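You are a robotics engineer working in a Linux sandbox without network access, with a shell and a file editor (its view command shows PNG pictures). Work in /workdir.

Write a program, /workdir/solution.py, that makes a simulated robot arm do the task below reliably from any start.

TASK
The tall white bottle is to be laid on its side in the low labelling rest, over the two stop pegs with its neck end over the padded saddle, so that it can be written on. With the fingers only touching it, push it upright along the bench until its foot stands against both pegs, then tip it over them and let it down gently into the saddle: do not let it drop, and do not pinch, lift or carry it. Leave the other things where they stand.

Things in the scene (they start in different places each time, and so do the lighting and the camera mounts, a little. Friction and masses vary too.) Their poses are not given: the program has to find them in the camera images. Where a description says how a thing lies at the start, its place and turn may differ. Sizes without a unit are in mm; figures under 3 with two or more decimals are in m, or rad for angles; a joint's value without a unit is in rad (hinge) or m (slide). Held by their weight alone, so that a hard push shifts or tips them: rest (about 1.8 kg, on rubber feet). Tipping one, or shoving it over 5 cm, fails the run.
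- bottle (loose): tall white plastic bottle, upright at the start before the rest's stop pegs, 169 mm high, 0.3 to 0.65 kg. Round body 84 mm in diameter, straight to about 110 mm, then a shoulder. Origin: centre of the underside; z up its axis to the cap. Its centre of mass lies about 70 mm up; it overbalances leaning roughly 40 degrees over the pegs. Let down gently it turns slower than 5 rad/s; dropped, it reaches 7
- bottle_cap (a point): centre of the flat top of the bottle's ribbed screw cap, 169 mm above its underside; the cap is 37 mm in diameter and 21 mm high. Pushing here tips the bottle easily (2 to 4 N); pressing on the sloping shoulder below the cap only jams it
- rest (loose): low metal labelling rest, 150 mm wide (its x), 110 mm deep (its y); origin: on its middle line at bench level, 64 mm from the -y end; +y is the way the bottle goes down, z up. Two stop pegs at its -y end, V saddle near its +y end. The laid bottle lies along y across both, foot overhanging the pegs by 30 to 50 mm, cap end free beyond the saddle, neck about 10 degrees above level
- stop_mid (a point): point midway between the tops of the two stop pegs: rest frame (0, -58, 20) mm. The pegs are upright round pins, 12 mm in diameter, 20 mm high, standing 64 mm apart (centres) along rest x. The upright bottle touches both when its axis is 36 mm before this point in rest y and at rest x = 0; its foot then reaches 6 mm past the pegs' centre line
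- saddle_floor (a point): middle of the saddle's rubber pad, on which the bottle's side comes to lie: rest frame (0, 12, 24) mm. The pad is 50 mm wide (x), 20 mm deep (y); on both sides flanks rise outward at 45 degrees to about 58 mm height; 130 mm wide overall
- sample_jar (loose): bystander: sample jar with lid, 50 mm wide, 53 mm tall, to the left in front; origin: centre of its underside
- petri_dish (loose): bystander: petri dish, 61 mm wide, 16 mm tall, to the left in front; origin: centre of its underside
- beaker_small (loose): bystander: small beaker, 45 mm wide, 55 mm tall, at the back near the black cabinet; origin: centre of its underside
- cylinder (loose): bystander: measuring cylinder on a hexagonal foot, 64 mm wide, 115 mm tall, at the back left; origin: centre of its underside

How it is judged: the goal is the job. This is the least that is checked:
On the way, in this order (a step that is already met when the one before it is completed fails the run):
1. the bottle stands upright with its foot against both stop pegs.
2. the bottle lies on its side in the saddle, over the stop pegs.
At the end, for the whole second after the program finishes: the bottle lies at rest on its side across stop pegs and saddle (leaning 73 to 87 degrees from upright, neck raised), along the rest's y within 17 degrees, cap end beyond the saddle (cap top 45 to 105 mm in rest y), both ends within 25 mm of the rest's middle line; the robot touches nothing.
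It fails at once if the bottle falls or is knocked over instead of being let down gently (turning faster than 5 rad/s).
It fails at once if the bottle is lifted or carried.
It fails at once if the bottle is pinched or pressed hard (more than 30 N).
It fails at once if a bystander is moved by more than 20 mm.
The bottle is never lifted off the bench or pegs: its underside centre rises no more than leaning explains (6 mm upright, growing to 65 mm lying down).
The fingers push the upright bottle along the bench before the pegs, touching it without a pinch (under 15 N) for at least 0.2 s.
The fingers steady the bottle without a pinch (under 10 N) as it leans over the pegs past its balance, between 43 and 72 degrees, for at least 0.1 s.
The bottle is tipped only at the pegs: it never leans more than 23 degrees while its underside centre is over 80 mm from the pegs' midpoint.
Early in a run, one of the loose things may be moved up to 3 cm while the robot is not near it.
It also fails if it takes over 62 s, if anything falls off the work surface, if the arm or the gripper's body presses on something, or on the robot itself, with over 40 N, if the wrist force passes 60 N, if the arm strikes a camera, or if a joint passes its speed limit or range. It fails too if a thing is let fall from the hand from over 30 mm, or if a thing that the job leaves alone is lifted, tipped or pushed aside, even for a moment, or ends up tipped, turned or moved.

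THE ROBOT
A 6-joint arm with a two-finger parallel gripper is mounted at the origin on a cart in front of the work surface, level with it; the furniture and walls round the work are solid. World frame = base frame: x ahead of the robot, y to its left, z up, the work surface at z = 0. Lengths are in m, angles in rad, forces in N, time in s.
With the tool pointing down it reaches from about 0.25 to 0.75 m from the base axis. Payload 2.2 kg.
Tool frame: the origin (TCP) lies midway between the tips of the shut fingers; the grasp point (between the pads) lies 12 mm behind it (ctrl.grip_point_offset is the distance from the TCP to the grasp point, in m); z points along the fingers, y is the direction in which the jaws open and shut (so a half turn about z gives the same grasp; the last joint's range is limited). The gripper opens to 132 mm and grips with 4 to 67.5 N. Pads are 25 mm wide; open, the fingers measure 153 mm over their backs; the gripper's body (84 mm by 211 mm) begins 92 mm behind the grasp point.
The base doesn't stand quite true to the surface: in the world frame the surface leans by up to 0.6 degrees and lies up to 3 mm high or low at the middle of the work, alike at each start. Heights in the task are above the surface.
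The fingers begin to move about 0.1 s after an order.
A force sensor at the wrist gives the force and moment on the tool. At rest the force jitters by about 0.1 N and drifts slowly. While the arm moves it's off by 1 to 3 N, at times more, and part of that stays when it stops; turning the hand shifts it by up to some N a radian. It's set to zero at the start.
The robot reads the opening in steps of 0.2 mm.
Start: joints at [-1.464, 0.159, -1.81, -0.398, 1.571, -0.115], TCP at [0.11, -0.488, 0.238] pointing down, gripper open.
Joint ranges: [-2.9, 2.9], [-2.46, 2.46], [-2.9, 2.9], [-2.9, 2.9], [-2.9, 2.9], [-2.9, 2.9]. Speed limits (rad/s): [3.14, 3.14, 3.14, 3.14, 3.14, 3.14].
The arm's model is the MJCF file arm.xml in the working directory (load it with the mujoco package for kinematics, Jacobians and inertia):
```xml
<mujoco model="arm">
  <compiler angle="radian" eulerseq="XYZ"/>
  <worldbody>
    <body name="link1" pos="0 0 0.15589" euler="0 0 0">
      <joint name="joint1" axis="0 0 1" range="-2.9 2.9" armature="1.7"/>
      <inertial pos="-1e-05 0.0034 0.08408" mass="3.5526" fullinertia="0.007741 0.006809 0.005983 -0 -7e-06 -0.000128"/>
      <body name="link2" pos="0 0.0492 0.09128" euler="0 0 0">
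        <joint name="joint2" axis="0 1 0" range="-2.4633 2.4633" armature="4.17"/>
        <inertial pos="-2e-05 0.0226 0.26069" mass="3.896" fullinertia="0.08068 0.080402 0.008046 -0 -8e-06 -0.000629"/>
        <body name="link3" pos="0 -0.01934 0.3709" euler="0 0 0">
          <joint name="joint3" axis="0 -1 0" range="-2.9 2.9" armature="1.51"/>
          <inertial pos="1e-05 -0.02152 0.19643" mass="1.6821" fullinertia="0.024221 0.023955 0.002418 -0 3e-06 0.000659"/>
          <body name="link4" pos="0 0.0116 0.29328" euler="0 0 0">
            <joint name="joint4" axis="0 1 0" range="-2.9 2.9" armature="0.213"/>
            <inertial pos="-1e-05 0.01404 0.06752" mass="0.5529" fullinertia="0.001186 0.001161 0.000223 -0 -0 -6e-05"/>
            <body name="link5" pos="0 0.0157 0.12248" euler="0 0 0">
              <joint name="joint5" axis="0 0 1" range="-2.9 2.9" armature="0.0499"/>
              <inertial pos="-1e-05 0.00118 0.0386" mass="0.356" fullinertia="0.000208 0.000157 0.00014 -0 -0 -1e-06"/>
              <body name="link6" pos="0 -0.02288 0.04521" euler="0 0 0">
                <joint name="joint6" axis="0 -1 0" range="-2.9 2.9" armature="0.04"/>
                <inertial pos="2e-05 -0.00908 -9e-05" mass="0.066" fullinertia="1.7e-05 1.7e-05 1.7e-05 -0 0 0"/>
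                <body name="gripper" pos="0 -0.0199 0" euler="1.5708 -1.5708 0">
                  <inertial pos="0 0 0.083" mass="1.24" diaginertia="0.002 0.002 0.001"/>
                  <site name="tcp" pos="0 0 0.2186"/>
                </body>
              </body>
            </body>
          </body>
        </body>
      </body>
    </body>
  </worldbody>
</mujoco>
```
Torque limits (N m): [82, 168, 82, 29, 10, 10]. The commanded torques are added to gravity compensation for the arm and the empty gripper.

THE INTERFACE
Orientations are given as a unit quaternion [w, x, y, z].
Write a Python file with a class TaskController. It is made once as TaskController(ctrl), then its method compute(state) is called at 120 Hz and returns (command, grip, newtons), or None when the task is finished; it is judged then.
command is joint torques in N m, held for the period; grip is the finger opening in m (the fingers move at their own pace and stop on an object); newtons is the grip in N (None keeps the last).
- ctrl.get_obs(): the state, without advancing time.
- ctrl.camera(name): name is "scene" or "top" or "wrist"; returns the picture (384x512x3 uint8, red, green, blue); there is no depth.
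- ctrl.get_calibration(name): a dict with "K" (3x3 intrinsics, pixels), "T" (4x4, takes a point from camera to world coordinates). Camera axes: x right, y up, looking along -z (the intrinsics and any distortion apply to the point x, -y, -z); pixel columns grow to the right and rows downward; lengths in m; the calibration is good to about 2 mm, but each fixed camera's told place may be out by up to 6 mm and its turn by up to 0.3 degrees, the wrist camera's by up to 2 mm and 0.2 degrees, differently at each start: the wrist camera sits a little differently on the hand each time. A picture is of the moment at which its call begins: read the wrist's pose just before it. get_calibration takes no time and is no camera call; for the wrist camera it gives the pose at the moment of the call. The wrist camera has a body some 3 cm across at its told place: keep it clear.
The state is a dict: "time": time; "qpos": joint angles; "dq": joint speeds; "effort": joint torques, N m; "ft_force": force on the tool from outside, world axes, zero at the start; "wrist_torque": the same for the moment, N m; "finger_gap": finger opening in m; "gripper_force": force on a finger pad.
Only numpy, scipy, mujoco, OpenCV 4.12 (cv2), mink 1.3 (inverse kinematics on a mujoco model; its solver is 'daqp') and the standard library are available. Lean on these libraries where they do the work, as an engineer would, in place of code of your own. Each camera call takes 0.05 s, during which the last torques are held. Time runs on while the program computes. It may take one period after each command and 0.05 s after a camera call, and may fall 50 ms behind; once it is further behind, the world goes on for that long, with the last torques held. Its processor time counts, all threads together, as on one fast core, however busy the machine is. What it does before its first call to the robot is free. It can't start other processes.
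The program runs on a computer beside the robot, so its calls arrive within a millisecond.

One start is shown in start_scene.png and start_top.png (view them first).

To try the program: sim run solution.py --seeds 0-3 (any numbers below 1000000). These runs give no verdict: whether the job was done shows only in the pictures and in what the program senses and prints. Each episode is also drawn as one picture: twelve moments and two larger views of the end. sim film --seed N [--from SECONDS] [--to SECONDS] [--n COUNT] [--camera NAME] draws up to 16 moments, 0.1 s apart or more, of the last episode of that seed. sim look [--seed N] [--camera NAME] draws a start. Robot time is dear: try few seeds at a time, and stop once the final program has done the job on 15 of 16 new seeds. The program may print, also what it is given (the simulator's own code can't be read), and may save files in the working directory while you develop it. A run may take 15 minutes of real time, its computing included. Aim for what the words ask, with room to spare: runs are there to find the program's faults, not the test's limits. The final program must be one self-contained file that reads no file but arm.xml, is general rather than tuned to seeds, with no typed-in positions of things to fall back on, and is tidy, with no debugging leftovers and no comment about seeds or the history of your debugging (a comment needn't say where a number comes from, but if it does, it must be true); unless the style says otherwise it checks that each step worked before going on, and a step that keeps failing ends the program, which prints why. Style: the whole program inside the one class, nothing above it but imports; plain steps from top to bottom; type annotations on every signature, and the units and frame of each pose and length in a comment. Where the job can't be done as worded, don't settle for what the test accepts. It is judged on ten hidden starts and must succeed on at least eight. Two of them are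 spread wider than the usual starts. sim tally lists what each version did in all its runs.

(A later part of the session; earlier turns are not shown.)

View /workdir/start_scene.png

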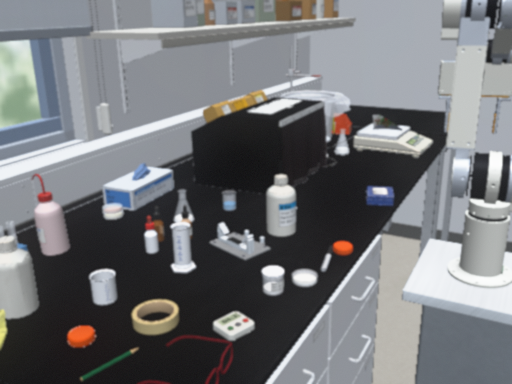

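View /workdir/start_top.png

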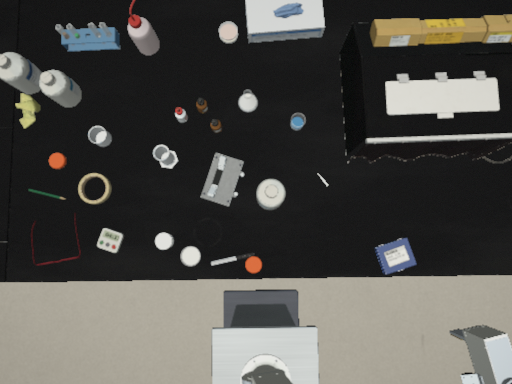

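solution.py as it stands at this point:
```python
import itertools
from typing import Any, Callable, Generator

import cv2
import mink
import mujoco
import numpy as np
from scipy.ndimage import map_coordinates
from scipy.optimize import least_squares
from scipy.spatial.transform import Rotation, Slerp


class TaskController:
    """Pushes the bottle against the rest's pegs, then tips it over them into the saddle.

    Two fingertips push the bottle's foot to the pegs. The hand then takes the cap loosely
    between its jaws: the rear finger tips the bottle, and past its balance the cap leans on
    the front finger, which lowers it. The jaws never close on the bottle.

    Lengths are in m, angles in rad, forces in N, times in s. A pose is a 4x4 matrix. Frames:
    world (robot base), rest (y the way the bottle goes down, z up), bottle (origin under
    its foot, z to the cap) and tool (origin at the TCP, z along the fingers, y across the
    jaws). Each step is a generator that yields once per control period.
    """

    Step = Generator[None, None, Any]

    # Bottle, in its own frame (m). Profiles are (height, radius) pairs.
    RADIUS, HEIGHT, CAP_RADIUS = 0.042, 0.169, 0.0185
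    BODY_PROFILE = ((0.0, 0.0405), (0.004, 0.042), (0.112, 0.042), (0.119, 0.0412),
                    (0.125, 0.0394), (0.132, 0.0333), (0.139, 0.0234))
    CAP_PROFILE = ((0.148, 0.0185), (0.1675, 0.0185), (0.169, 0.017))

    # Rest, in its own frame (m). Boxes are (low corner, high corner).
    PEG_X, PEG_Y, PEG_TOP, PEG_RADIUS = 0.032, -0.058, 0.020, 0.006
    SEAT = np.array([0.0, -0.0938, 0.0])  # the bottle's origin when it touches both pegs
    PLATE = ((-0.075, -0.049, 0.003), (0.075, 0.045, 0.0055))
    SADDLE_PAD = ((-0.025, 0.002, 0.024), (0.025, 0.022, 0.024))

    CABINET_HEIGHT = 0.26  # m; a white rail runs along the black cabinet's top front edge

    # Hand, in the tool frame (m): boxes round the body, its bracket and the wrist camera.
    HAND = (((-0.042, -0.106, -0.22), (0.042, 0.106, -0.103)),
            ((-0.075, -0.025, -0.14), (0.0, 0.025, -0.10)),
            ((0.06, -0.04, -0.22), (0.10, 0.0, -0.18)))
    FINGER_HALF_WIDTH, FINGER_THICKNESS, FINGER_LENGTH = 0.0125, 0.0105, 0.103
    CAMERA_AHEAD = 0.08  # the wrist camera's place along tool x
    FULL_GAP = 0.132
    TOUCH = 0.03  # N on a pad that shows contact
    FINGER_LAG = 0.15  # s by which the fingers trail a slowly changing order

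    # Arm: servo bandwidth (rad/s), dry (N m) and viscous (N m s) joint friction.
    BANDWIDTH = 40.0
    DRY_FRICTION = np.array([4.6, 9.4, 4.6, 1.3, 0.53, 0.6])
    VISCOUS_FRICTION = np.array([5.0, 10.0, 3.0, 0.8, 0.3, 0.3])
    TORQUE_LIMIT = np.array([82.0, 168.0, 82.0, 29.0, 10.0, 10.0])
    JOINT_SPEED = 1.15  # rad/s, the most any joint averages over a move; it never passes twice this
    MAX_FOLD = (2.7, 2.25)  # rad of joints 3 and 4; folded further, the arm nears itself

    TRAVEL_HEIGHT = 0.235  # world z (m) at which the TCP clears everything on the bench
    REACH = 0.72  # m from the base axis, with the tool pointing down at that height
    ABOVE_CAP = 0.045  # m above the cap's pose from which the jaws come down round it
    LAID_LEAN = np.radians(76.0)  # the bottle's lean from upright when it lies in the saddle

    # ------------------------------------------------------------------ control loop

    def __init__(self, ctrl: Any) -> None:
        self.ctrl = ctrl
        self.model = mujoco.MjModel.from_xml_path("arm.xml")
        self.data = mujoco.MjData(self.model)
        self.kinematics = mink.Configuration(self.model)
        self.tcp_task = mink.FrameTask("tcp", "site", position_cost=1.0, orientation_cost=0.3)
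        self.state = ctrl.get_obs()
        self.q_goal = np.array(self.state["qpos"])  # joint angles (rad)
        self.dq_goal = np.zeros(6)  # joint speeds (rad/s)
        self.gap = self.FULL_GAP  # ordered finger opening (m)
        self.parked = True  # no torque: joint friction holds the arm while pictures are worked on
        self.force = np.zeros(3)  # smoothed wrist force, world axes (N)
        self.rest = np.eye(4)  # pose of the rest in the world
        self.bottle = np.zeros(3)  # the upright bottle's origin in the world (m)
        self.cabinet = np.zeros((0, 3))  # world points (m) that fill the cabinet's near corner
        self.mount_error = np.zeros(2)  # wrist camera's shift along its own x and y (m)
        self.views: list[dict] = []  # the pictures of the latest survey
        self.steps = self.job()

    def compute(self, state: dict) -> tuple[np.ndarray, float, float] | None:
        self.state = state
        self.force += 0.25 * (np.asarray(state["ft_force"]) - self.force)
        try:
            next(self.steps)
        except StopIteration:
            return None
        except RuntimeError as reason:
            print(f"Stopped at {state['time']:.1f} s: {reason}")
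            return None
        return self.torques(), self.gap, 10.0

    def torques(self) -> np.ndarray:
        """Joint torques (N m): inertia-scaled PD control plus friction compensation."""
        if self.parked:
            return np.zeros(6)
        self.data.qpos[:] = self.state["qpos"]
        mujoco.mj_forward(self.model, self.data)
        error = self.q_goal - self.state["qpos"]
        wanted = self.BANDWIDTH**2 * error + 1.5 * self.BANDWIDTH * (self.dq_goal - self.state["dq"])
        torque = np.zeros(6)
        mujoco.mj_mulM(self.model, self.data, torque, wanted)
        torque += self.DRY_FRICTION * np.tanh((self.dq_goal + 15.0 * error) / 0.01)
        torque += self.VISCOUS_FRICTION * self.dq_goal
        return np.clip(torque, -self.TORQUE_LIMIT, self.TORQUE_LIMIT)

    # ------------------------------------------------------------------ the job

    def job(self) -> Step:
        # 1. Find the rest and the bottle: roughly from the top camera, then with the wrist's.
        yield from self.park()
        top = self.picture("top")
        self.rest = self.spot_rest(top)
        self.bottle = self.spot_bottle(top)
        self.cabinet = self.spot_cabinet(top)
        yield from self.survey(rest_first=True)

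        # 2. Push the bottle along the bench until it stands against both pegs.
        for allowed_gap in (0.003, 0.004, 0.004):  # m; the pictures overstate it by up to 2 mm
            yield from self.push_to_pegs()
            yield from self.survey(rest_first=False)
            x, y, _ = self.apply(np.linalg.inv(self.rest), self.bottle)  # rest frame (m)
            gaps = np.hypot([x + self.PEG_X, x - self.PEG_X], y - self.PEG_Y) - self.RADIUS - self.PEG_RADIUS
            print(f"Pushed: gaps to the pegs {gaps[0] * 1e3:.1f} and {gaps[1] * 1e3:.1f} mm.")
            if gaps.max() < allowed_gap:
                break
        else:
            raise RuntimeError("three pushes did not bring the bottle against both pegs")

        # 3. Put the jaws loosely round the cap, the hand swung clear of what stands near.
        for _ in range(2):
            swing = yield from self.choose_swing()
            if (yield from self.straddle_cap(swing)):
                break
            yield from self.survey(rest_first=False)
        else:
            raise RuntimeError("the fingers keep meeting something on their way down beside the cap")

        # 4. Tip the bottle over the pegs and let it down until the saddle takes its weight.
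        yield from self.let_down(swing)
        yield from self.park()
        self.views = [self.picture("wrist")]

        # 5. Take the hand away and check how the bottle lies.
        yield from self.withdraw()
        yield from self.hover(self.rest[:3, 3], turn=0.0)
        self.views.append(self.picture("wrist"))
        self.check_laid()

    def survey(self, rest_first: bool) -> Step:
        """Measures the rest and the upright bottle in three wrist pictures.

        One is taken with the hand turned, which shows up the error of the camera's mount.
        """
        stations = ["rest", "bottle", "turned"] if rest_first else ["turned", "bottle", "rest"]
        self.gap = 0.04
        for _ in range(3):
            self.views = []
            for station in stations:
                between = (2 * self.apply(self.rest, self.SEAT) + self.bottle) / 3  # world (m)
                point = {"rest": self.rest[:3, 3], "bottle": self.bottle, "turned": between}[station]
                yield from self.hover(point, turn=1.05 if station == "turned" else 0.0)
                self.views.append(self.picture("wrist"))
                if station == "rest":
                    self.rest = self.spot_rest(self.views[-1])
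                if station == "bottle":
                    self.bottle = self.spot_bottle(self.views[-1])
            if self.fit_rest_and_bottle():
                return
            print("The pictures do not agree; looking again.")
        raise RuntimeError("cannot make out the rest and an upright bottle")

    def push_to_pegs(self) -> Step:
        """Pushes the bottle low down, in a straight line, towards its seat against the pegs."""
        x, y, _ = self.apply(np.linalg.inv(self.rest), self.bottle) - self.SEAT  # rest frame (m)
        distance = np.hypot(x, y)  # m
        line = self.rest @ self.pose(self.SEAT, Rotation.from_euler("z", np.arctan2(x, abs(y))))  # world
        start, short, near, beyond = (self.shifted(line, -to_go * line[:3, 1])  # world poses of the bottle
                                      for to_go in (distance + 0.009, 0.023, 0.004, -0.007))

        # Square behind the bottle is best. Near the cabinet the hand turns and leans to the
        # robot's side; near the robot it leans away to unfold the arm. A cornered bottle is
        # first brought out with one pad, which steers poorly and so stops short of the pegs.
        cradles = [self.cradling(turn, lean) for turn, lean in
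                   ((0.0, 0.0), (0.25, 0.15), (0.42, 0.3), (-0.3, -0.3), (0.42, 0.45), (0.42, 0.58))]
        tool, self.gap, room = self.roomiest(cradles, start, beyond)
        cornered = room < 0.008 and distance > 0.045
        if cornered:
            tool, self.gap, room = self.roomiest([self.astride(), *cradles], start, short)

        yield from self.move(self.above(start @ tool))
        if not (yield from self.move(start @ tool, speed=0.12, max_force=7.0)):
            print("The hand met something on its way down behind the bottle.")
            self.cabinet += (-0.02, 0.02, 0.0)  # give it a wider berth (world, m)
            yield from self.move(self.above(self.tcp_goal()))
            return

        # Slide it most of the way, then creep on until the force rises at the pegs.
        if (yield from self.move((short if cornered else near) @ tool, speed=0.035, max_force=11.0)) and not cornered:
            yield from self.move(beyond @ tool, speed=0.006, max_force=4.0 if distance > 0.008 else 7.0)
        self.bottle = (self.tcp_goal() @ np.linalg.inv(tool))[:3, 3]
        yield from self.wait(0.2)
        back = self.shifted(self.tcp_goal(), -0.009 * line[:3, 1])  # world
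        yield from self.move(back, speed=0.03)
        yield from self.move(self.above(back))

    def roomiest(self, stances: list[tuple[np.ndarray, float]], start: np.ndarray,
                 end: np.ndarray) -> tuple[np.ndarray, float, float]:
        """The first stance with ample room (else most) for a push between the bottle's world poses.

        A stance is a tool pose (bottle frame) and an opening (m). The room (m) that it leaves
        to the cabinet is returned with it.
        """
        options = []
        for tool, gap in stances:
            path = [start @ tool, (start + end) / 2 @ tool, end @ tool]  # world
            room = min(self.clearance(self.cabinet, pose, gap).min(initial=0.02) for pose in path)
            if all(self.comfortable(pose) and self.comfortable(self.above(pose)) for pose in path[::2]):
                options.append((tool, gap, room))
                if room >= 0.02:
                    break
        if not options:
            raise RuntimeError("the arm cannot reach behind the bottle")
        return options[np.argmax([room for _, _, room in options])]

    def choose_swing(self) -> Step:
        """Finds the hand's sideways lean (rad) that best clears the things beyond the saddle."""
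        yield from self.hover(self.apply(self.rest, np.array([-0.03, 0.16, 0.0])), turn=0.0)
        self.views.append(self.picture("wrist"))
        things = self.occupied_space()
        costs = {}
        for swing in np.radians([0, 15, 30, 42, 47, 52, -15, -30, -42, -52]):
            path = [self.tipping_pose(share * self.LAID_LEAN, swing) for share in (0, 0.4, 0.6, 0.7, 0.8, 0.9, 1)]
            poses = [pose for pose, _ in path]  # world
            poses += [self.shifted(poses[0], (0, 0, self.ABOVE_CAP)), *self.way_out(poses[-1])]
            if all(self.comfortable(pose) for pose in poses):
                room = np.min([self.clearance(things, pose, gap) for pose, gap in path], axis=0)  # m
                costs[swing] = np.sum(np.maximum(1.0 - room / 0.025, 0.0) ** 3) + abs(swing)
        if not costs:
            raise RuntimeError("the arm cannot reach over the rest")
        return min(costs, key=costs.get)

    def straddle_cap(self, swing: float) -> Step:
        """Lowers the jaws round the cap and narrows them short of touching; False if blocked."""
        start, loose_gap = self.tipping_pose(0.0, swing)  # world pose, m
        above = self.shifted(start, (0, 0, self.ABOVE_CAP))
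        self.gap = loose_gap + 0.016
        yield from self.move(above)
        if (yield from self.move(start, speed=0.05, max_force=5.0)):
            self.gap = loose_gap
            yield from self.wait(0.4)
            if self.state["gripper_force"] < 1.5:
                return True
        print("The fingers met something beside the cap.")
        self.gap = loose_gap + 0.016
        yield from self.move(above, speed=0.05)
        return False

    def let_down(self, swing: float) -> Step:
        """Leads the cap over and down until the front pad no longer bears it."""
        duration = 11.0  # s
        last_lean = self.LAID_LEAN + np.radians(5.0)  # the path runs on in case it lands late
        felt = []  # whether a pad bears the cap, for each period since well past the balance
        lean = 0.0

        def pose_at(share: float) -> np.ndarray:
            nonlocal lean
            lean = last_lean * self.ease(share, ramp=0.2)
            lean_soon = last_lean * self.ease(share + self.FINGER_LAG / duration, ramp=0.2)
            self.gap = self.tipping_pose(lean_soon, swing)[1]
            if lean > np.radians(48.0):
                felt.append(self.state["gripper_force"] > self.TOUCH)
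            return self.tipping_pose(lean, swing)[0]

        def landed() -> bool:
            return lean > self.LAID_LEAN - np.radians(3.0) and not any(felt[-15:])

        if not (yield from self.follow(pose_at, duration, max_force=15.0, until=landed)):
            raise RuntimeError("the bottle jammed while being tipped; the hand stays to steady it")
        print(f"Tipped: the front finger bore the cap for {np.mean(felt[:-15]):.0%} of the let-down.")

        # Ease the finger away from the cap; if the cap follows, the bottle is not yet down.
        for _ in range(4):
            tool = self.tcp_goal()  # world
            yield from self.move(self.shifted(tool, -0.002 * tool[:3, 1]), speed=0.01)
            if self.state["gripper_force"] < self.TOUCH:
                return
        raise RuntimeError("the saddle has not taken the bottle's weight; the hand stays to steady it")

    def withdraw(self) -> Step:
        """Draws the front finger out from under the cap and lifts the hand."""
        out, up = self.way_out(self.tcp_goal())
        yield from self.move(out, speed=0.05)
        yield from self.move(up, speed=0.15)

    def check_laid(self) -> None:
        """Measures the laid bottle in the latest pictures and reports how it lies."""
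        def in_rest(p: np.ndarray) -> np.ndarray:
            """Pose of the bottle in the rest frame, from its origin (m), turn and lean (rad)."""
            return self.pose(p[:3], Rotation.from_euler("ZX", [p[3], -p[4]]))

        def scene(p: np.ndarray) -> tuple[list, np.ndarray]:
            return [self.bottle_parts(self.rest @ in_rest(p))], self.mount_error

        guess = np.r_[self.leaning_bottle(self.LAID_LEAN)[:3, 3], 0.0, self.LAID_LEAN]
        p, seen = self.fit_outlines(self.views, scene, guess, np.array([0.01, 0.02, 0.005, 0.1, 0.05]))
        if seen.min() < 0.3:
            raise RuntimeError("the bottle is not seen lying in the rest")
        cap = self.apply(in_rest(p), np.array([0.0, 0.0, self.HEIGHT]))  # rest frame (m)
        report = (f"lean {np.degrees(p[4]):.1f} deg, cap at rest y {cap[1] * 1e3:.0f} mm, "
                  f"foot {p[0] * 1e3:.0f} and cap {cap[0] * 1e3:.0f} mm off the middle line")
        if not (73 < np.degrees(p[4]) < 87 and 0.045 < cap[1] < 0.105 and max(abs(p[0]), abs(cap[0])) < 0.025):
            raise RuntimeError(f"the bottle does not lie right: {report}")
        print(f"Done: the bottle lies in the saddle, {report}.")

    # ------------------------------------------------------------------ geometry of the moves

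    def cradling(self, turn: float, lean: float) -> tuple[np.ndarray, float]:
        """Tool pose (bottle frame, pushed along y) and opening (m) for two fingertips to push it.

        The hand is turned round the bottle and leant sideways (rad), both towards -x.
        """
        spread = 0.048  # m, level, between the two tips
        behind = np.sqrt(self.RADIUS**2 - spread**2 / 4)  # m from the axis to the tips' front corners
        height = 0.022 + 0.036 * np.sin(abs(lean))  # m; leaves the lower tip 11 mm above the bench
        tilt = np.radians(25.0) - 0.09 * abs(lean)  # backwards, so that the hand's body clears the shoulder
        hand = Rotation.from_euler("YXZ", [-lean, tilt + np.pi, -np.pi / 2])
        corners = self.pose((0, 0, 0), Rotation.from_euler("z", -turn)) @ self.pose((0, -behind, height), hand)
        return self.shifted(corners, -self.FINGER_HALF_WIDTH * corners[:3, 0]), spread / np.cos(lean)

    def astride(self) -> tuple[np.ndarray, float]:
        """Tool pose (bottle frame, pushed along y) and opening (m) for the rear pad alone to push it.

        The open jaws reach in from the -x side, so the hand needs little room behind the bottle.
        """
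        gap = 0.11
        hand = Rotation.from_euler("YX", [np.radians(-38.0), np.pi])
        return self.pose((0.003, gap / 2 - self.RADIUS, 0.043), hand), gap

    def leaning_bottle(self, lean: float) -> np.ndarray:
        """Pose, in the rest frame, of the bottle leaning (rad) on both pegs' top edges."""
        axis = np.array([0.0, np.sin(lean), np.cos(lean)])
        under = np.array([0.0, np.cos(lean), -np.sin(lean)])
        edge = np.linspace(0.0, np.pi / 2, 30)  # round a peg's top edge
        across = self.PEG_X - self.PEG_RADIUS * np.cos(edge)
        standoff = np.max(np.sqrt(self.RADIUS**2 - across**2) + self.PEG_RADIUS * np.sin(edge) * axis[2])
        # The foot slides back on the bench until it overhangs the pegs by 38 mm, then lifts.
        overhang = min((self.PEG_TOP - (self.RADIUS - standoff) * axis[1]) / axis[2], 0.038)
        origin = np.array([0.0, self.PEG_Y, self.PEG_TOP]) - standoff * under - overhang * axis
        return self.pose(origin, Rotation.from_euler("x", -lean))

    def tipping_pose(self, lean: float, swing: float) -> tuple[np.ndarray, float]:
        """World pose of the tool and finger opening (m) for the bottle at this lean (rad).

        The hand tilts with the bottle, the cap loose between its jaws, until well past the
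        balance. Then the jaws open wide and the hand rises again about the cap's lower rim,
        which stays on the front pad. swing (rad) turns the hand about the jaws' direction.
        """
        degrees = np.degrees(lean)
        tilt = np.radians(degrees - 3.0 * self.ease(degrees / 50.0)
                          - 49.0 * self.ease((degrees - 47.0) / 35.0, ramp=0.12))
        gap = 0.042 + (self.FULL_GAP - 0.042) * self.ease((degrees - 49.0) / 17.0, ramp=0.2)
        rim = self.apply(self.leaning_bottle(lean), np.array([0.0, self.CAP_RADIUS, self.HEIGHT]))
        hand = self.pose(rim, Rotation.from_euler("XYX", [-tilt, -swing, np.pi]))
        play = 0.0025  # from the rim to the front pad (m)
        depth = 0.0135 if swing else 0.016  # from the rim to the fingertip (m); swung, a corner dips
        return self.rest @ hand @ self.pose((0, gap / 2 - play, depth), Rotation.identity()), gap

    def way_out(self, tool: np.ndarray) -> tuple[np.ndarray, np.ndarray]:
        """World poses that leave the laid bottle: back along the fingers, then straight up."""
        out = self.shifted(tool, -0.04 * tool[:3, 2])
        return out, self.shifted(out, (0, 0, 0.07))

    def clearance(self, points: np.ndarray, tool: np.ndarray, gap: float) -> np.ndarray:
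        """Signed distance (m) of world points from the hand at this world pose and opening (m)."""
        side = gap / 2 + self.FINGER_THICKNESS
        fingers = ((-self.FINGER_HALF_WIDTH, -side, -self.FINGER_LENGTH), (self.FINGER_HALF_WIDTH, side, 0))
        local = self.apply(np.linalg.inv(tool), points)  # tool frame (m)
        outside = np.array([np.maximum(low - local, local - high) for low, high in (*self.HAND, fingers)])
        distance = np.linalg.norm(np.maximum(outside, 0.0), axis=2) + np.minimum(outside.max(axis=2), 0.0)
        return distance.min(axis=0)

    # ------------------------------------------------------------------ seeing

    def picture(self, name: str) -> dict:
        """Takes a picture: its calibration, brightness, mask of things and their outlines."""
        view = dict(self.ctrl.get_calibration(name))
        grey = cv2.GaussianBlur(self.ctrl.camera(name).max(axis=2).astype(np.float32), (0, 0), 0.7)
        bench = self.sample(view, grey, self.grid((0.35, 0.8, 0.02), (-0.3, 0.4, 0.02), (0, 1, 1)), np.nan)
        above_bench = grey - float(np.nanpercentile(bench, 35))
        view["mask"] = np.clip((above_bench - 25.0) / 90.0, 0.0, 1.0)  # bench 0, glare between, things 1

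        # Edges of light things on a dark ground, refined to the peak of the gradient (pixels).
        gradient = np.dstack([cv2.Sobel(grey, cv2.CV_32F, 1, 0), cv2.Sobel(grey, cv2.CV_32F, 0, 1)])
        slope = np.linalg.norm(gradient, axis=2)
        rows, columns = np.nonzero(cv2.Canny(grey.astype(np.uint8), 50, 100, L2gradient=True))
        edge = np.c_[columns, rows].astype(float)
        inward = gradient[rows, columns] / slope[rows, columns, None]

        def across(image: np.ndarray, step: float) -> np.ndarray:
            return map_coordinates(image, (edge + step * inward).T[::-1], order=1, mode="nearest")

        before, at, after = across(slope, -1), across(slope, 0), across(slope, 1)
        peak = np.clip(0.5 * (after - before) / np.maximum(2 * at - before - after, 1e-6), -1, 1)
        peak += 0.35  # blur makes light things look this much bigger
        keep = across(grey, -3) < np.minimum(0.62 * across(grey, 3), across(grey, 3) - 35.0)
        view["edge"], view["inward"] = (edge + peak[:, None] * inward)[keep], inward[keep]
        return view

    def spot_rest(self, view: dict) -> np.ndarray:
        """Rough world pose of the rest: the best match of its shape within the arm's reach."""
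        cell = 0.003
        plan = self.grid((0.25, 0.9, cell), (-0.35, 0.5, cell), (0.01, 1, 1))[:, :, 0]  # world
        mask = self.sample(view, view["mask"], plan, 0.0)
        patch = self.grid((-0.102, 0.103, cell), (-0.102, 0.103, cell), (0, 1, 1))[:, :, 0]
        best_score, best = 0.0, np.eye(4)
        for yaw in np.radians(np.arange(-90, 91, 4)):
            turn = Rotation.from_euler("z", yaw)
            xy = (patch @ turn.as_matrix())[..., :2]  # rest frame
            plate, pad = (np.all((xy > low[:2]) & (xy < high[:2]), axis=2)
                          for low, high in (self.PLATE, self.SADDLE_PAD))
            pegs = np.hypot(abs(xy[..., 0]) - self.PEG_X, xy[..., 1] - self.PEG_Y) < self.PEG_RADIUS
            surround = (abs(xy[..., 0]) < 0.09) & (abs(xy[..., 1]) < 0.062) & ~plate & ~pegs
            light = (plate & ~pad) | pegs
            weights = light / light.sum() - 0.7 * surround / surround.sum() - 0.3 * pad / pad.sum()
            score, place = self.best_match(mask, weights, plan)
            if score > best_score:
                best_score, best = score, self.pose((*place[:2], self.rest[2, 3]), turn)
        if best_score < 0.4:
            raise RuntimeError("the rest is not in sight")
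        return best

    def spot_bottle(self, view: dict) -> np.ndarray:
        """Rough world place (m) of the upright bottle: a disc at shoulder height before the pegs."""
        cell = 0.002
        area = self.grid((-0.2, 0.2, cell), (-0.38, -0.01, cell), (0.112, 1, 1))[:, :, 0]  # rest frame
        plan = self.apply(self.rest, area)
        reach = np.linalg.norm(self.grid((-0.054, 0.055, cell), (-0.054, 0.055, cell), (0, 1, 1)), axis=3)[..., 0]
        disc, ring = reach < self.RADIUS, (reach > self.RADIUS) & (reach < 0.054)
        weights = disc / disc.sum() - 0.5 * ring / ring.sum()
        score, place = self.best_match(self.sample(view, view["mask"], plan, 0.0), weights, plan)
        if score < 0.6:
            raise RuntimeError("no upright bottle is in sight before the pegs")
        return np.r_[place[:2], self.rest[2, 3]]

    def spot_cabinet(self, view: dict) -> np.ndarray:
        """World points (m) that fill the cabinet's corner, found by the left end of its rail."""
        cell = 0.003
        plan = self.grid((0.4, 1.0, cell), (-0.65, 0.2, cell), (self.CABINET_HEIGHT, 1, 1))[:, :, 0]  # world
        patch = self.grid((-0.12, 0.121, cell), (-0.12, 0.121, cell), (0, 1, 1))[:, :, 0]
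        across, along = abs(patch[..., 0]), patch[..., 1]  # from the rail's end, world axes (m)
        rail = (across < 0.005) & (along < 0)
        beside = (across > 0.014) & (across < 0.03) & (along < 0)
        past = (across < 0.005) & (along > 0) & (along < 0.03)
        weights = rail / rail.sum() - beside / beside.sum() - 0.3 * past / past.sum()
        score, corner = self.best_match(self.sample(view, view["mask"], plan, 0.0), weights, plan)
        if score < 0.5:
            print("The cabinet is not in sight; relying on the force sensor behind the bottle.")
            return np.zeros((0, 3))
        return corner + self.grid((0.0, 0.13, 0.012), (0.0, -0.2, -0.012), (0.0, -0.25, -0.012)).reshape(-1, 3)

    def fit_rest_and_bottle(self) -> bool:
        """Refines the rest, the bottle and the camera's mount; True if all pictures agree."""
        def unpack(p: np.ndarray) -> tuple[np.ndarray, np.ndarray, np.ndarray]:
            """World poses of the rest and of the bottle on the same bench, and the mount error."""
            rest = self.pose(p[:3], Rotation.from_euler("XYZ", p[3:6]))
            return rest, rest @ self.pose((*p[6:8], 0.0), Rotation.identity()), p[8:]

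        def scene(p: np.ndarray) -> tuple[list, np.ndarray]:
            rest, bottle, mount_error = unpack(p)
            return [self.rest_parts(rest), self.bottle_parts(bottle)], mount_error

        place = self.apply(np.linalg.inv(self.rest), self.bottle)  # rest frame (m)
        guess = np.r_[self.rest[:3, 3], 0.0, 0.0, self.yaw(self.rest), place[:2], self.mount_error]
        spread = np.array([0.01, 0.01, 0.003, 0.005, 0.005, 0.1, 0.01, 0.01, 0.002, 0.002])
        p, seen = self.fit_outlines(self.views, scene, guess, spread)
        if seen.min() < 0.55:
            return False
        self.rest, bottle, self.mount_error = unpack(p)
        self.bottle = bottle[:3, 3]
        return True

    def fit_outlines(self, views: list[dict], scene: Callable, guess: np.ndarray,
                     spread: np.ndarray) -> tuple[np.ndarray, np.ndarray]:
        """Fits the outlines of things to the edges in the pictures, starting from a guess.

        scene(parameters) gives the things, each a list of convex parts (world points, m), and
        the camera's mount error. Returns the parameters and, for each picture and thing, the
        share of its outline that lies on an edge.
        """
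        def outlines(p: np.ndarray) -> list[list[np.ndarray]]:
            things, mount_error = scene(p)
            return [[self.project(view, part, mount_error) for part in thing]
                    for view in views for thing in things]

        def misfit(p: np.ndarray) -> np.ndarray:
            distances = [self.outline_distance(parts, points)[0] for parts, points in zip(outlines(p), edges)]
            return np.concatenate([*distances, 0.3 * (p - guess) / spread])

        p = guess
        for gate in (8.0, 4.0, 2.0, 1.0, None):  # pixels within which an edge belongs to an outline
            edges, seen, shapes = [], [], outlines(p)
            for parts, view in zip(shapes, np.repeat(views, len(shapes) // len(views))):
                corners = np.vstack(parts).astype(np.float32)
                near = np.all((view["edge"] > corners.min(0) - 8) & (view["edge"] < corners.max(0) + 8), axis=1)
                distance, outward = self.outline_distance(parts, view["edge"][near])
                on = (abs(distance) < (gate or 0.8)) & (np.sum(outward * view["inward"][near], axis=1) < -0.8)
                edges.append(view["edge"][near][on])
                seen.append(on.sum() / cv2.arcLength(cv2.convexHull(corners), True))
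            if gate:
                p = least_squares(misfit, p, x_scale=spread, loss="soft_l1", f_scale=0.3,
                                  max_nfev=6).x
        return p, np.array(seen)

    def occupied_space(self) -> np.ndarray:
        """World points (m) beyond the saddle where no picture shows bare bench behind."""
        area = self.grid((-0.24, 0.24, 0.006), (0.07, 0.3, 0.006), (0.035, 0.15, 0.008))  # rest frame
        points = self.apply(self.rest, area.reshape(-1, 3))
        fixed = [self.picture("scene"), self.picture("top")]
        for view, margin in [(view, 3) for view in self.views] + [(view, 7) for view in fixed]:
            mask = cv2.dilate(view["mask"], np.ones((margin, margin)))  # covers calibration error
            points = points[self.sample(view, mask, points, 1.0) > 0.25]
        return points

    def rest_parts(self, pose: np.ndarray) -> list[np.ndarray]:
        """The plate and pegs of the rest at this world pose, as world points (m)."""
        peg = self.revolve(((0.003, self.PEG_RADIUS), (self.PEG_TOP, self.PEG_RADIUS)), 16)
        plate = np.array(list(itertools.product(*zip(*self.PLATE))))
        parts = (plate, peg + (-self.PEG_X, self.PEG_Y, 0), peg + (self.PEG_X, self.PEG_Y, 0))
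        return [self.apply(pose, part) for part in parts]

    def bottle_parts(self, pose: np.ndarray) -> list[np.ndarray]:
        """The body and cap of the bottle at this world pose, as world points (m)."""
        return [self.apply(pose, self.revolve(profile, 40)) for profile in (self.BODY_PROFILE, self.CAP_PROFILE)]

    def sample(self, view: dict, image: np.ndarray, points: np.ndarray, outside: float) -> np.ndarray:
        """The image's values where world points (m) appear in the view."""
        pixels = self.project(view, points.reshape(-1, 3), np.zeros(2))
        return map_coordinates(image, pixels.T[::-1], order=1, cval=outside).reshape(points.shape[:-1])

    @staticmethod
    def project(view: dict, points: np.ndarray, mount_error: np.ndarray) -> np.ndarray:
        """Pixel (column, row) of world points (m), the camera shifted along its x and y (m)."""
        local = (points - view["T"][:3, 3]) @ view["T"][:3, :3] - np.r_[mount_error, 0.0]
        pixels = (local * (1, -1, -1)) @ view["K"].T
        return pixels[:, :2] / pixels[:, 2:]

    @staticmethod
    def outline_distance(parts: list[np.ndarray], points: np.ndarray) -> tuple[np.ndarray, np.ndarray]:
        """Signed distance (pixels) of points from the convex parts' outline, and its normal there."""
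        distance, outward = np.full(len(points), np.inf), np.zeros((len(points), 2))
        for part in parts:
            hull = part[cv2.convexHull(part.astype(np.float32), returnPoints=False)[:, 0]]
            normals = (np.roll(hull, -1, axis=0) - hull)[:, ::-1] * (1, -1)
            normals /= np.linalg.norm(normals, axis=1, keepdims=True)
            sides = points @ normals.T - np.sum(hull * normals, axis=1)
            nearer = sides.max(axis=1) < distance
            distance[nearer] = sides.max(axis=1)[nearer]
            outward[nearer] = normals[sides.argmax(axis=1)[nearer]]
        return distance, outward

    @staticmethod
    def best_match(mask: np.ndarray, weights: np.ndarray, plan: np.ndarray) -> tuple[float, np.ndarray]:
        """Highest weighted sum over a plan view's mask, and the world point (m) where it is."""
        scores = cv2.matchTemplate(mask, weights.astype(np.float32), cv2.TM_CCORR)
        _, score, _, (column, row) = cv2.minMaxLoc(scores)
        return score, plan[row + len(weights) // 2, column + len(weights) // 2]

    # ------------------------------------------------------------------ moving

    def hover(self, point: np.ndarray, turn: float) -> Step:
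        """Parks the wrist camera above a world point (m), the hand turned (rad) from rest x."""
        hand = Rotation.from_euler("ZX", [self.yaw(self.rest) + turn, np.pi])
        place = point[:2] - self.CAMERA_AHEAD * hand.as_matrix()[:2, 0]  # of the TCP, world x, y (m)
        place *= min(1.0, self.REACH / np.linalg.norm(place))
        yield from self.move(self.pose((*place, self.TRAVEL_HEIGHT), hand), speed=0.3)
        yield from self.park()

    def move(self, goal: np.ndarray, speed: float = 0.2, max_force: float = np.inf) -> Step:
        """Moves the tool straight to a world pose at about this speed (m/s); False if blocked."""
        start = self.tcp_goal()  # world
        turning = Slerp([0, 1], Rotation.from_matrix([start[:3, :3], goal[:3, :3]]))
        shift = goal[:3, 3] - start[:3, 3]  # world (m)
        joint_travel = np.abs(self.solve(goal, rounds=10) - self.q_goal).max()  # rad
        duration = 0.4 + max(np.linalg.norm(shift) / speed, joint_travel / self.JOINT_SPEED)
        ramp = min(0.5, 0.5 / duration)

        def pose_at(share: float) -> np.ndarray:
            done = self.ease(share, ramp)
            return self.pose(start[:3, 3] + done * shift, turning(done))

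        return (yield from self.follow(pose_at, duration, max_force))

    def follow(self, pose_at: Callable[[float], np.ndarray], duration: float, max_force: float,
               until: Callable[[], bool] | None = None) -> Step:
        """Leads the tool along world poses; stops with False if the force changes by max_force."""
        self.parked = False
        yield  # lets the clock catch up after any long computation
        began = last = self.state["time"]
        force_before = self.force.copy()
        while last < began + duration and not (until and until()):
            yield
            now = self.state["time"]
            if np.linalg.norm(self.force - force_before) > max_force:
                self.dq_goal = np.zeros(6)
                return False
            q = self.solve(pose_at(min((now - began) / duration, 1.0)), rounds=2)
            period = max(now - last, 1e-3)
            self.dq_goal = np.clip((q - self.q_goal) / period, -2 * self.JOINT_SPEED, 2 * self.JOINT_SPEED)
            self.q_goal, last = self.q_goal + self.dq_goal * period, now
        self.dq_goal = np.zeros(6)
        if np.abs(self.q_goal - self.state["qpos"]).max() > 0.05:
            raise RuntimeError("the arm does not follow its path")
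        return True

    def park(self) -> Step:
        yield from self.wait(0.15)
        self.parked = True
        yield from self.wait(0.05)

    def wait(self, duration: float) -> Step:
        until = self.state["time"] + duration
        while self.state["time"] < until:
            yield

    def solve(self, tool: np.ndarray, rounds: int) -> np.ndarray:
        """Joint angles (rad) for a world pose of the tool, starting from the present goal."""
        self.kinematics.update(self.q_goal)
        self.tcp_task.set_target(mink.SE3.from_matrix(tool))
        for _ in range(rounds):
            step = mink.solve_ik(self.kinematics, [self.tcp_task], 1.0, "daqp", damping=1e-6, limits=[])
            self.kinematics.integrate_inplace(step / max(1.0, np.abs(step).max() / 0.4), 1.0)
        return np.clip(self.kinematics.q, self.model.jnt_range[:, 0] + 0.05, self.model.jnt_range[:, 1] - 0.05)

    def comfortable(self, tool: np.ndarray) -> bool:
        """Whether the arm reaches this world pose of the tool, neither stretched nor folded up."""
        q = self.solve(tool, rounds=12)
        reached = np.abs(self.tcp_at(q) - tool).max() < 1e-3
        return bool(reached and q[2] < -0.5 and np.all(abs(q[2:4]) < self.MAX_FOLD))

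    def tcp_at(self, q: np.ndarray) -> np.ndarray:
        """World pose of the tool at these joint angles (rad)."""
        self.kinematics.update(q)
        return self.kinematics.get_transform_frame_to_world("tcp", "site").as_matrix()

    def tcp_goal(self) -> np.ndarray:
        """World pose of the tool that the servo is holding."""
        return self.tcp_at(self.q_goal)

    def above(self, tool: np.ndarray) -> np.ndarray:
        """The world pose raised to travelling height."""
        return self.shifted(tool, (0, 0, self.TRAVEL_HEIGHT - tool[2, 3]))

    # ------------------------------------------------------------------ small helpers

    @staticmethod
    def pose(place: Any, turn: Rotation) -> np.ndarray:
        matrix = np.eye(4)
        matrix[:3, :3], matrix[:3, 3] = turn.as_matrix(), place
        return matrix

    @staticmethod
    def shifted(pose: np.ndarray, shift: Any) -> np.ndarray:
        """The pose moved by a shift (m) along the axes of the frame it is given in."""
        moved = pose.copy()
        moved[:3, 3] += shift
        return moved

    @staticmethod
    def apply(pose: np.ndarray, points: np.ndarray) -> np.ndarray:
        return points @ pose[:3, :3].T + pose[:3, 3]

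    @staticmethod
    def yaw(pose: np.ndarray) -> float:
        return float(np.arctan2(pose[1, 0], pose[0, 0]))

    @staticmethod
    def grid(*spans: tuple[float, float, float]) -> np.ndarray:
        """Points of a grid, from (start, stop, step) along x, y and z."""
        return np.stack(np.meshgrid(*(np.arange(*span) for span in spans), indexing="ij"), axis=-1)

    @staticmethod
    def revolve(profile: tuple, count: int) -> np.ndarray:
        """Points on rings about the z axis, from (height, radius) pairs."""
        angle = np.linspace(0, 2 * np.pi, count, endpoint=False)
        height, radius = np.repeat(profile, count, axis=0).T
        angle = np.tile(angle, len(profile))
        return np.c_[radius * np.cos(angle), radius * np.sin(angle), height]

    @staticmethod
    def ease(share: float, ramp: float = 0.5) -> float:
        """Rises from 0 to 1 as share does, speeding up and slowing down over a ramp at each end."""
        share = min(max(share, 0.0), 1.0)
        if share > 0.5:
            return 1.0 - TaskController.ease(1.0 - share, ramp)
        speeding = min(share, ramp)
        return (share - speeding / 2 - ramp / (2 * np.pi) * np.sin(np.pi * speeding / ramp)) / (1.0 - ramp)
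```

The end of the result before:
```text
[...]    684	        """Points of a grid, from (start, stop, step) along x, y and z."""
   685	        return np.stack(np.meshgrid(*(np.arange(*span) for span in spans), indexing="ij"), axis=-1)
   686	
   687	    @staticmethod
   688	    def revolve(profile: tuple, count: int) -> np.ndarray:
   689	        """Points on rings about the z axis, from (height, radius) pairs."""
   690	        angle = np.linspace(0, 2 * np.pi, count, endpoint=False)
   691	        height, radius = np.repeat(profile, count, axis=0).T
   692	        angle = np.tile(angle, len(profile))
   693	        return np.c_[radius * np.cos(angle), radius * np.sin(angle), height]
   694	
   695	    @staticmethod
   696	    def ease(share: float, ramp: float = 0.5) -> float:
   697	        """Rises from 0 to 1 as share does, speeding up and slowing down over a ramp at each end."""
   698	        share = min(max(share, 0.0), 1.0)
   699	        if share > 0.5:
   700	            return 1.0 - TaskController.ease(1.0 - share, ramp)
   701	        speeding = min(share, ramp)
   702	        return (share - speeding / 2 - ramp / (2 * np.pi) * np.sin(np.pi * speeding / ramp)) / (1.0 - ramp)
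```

```bash
cd /workdir; python - <<'E'
s=open('solution.py').read()
def rep(a,b):
    global s
    assert s.count(a)==1,(s.count(a),a); s=s.replace(a,b)
def between(a,b,new):
    global s
    i=s.index(a);j=s.index(b,i);s=s[:i]+new+s[j:]
between('''        yield from self.park()
        top =''',"        self.cabinet = self.spot_cabinet",'''        for _ in range(3):
            yield from self.park()
            top = self.picture("top")
            if self.spot_rest(top) and self.spot_bottle(top):
                break
        else:
            raise RuntimeError("the top camera shows no rest with an upright bottle before it")
''')
rep("for allowed_gap in (0.003, 0.004, 0.004):  # m; the pictures overstate it by up to 2 mm","for allowed_gap in (0.0025, 0.0035, 0.0035):  # m, as measured in the pictures")
between("            self.views = []\n            for station","            print(\"The pictures do not",'''            self.views, spotted = [], True
            for station in stations:
                between = (2 * self.apply(self.rest, self.SEAT) + self.bottle) / 3  # world (m)
                point = {"rest": self.rest[:3, 3], "bottle": self.bottle, "turned": between}[station]
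                yield from self.hover(point, turn=1.05 if station == "turned" else 0.0)
                self.views.append(self.picture("wrist"))
                if station == "rest":
                    spotted &= self.spot_rest(self.views[-1])
                if station == "bottle":
                    spotted &= self.spot_bottle(self.views[-1])
            if spotted and self.fit_rest_and_bottle():
                return
''')
rep('''    def spot_rest(self, view: dict) -> np.ndarray:
        """Rough world pose of the rest: the best match of its shape within the arm's reach."""
        cell = 0.003
''','''    def spot_rest(self, view: dict) -> bool:
        """Places the rest roughly, at the best match of its shape within reach; False if none."""
        cell = 0.003  # m
''')
rep('''        if best_score < 0.4:
            raise RuntimeError("the rest is not in sight")
        return best
''','''        if best_score < 0.4:
            return False
        self.rest = best
        return True
''')
rep("        best_score, best = 0.0, np.eye(4)\n","        best_score, best = 0.0, self.rest  # best is a world pose\n")
rep("(-0.102, 0.103, cell), (0, 1, 1))[:, :, 0]","(-0.102, 0.103, cell), (0, 1, 1))[:, :, 0]  # world axes")
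rep('''    def spot_bottle(self, view: dict) -> np.ndarray:
        """Rough world place (m) of the upright bottle: a disc at shoulder height before the pegs."""
        cell = 0.002
''','''    def spot_bottle(self, view: dict) -> bool:
        """Places the bottle roughly, as a disc at shoulder height before the pegs; False if none."""
        cell = 0.002  # m
''')
rep('''        plan = self.apply(self.rest, area)
        reach = np.linalg.norm(self.grid((-0.054, 0.055, cell), (-0.054, 0.055, cell), (0, 1, 1)), axis=3)[..., 0]
''','''        plan = self.apply(self.rest, area)  # world
        patch = self.grid((-0.054, 0.055, cell), (-0.054, 0.055, cell), (0, 1, 1))[:, :, 0]  # bottle frame
        reach = np.linalg.norm(patch, axis=2)  # m from the axis
''')
rep('''            raise RuntimeError("no upright bottle is in sight before the pegs")
        return np.r_[place[:2], self.rest[2, 3]]
''','''            return False
        self.bottle = np.r_[place[:2], self.rest[2, 3]]
        return True
''')
rep("        cell = 0.003\n","        cell = 0.003  # m\n")
between("        if (yield from self.move((short if cornered","        self.bottle = (self.tcp_goal()",'''        slid = yield from self.move((short if cornered else near) @ tool, speed=0.035, max_force=11.0)
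        if slid and not cornered:
            touching = self.state["gripper_force"] > self.TOUCH  # if not, sliding friction is still to come
            yield from self.move(beyond @ tool, speed=0.006, max_force=4.0 if touching else 7.0)
''')
rep("tool, self.gap, room = self.roomiest([self.astride()","tool, self.gap, _ = self.roomiest([self.astride()")
rep('''        yield from self.hover(self.apply(self.rest, np.array([-0.03, 0.16, 0.0])), turn=0.0)
''','''        lookout = np.array([-0.03, 0.16, 0.0])  # rest frame (m), beyond the saddle
        yield from self.hover(self.apply(self.rest, lookout), turn=0.0)
''')
rep("things = self.occupied_space()","things = self.occupied_space()  # world points (m)")
rep("above = self.shifted(start, (0, 0, self.ABOVE_CAP))\n        self.gap = loose_gap + 0.016","above = self.shifted(start, (0, 0, self.ABOVE_CAP))  # world\n        wide_gap = loose_gap + 0.016  # m\n        self.gap = wide_gap")
rep("        self.gap = loose_gap + 0.016\n","        self.gap = wide_gap\n")
rep("        self.gap = 0.04\n","        self.gap = 0.04  # m\n")
rep("        lean = 0.0\n","        lean = 0.0  # rad, planned for the bottle at this moment\n")
rep("out, up = self.way_out(self.tcp_goal())","out, up = self.way_out(self.tcp_goal())  # world")
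rep("        gap = 0.11\n","        gap = 0.11  # m\n")
rep("        standoff = np.max(","        # standoff (m) is from the line through the pegs' tops to the bottle's axis.\n        standoff = np.max(")
rep("across = self.PEG_X - self.PEG_RADIUS * np.cos(edge)","across = self.PEG_X - self.PEG_RADIUS * np.cos(edge)  # rest x (m)")
rep('''        rim = self.apply(self.leaning_bottle(lean), np.array([0.0, self.CAP_RADIUS, self.HEIGHT]))
        hand = self.pose(rim, Rotation.from_euler("XYX", [-tilt, -swing, np.pi]))
''','''        rim = self.apply(self.leaning_bottle(lean), np.array([0.0, self.CAP_RADIUS, self.HEIGHT]))  # rest frame (m)
        hand = self.pose(rim, Rotation.from_euler("XYX", [-tilt, -swing, np.pi]))  # rest frame
''')
rep("side = gap / 2 + self.FINGER_THICKNESS","side = gap / 2 + self.FINGER_THICKNESS  # tool y (m) of the fingers' backs")
rep("Takes a picture: its calibration, brightness, mask of things and their outlines.","Takes a picture and returns its calibration, a mask of things and their edges.")
rep('''        bench = self.sample(view, grey, self.grid((0.35, 0.8, 0.02), (-0.3, 0.4, 0.02), (0, 1, 1)), np.nan)
        above_bench = grey - float(np.nanpercentile(bench, 35))
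''','''        bench = self.grid((0.35, 0.8, 0.02), (-0.3, 0.4, 0.02), (0, 1, 1))  # world points (m) within reach
        above_bench = grey - float(np.nanpercentile(self.sample(view, grey, bench, np.nan), 35))
''')
rep('''f_scale=0.3,
                                  max_nfev=6).x''','''f_scale=0.3, max_nfev=6).x''')
rep('''        guess = np.r_[self.rest[:3, 3], 0.0''','''        # The rest's world place (m) and turns (rad), the bottle's place (m), the mount error (m).
        guess = np.r_[self.rest[:3, 3], 0.0''')
rep("points = self.apply(self.rest, area.reshape(-1, 3))","points = self.apply(self.rest, area.reshape(-1, 3))  # world")
rep("# covers calibration error","# pixels; covers calibration error")
rep("FULL_GAP = 0.132","FULL_GAP = 0.132  # widest finger opening")
rep('''    def pose(place: Any, turn: Rotation) -> np.ndarray:
''','''    def pose(place: Any, turn: Rotation) -> np.ndarray:
        """Pose from a place (m) and a turn, in the frame they are given in."""
''')
rep('''    def apply(pose: np.ndarray, points: np.ndarray) -> np.ndarray:
''','''    def apply(pose: np.ndarray, points: np.ndarray) -> np.ndarray:
        """Takes points (m) from a pose's own frame to the frame the pose is given in."""
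''')
rep('''    def yaw(pose: np.ndarray) -> float:
''','''    def yaw(pose: np.ndarray) -> float:
        """Turn (rad) of a world pose about the vertical."""
''')
rep('''    def park(self) -> Step:
''','''    def park(self) -> Step:
        """Lets the arm settle and then leaves it to its friction, ready for a picture."""
''')
rep("from (start, stop, step) along x, y and z.","from (start, stop, step) in m along x, y and z.")
rep("from (height, radius) pairs.\"\"\"","from (height, radius) pairs in m.\"\"\"")
open('solution.py','w').write(s)
E
awk 'length>118' solution.py; sim run solution.py --seeds 100-103
```

```text
seed 100: ran (54.23 s, 0.96 s of it while the program computed)
  peaks (forces smoothed over 0.04 s; joint_speed as a share of its limit): {'wrist_N': 11.21, 'joint_speed': 0.45}
  printed:
    Pushed: gaps to the pegs 23.5 and 17.8 mm.
    Pushed: gaps to the pegs 0.7 and 0.4 mm.
    Tipped: the front finger bore the cap for 100% of the let-down.
    Done: the bottle lies in the saddle, lean 75.9 deg, cap at rest y 63 mm, foot 1 and cap 2 mm off the middle line.
seed 101: ran (39.4 s, 0.57 s of it while the program computed)
  peaks (forces smoothed over 0.04 s; joint_speed as a share of its limit): {'wrist_N': 6.99, 'joint_speed': 0.41}
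  printed:
    Pushed: gaps to the pegs -0.9 and 1.3 mm.
    Tipped: the front finger bore the cap for 100% of the let-down.
    Done: the bottle lies in the saddle, lean 76.7 deg, cap at rest y 63 mm, foot -0 and cap -2 mm off the middle line.
seed 102: ran (41.36 s, 0.66 s of it while the program computed)
  peaks (forces smoothed over 0.04 s; joint_speed as a share of its limit): {'wrist_N': 9.94, 'joint_speed': 0.43}
  printed:
    Pushed: gaps to the pegs -0.3 and -0.7 mm.
    Tipped: the front finger bore the cap for 100% of the let-down.
    Done: the bottle lies in the saddle, lean 75.7 deg, cap at rest y 61 mm, foot -1 and cap 3 mm off the middle line.
seed 103: ran (40.1 s, 0.78 s of it while the program computed)
  peaks (forces smoothed over 0.04 s; joint_speed as a share of its limit): {'wrist_N': 6.9, 'joint_speed': 0.42}
  printed:
    Pushed: gaps to the pegs 0.2 and 2.1 mm.
    Tipped: the front finger bore the cap for 100% of the let-down.
    Done: the bottle lies in the saddle, lean 76.5 deg, cap at rest y 60 mm, foot -1 and cap 5 mm off the middle line.
seed 100 drawn, picture: /workdir/pics/film_19_100.png
seed 101 drawn, picture: /workdir/pics/film_19_101.png
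seed 102 drawn, picture: /workdir/pics/film_19_102.png
seed 103 drawn, picture: /workdir/pics/film_19_103.png
4 run
```

View /workdir/pics/film_19_100.png

```bash
cd /workdir; sim film --seed 103 --from 32.8 --to 35.8 --n 16 --camera wrist
```

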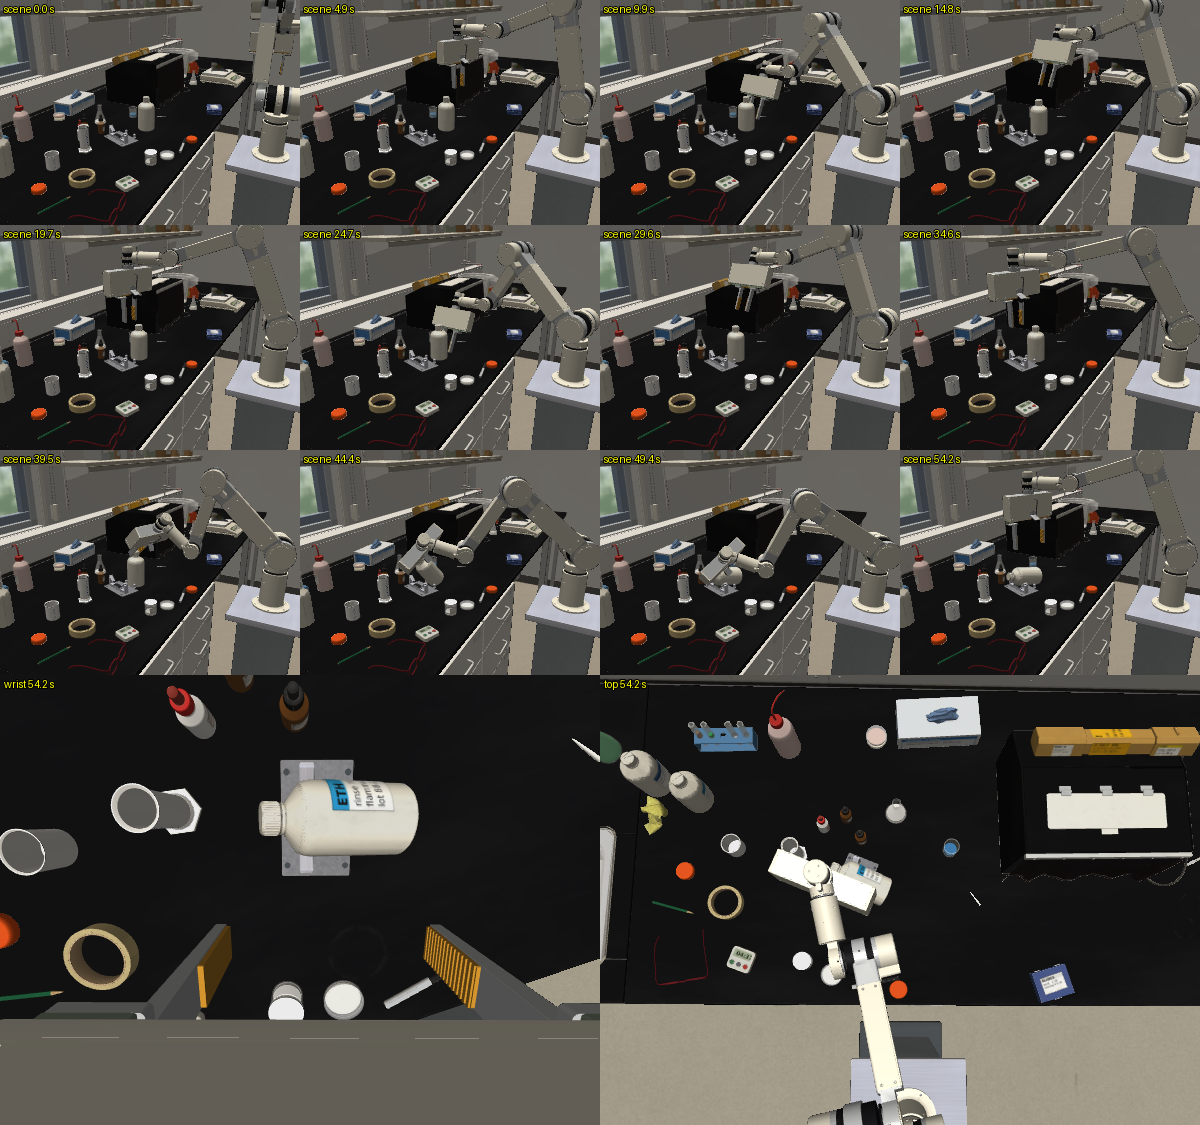

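```text
picture: /workdir/pics/part_7_103.png
```

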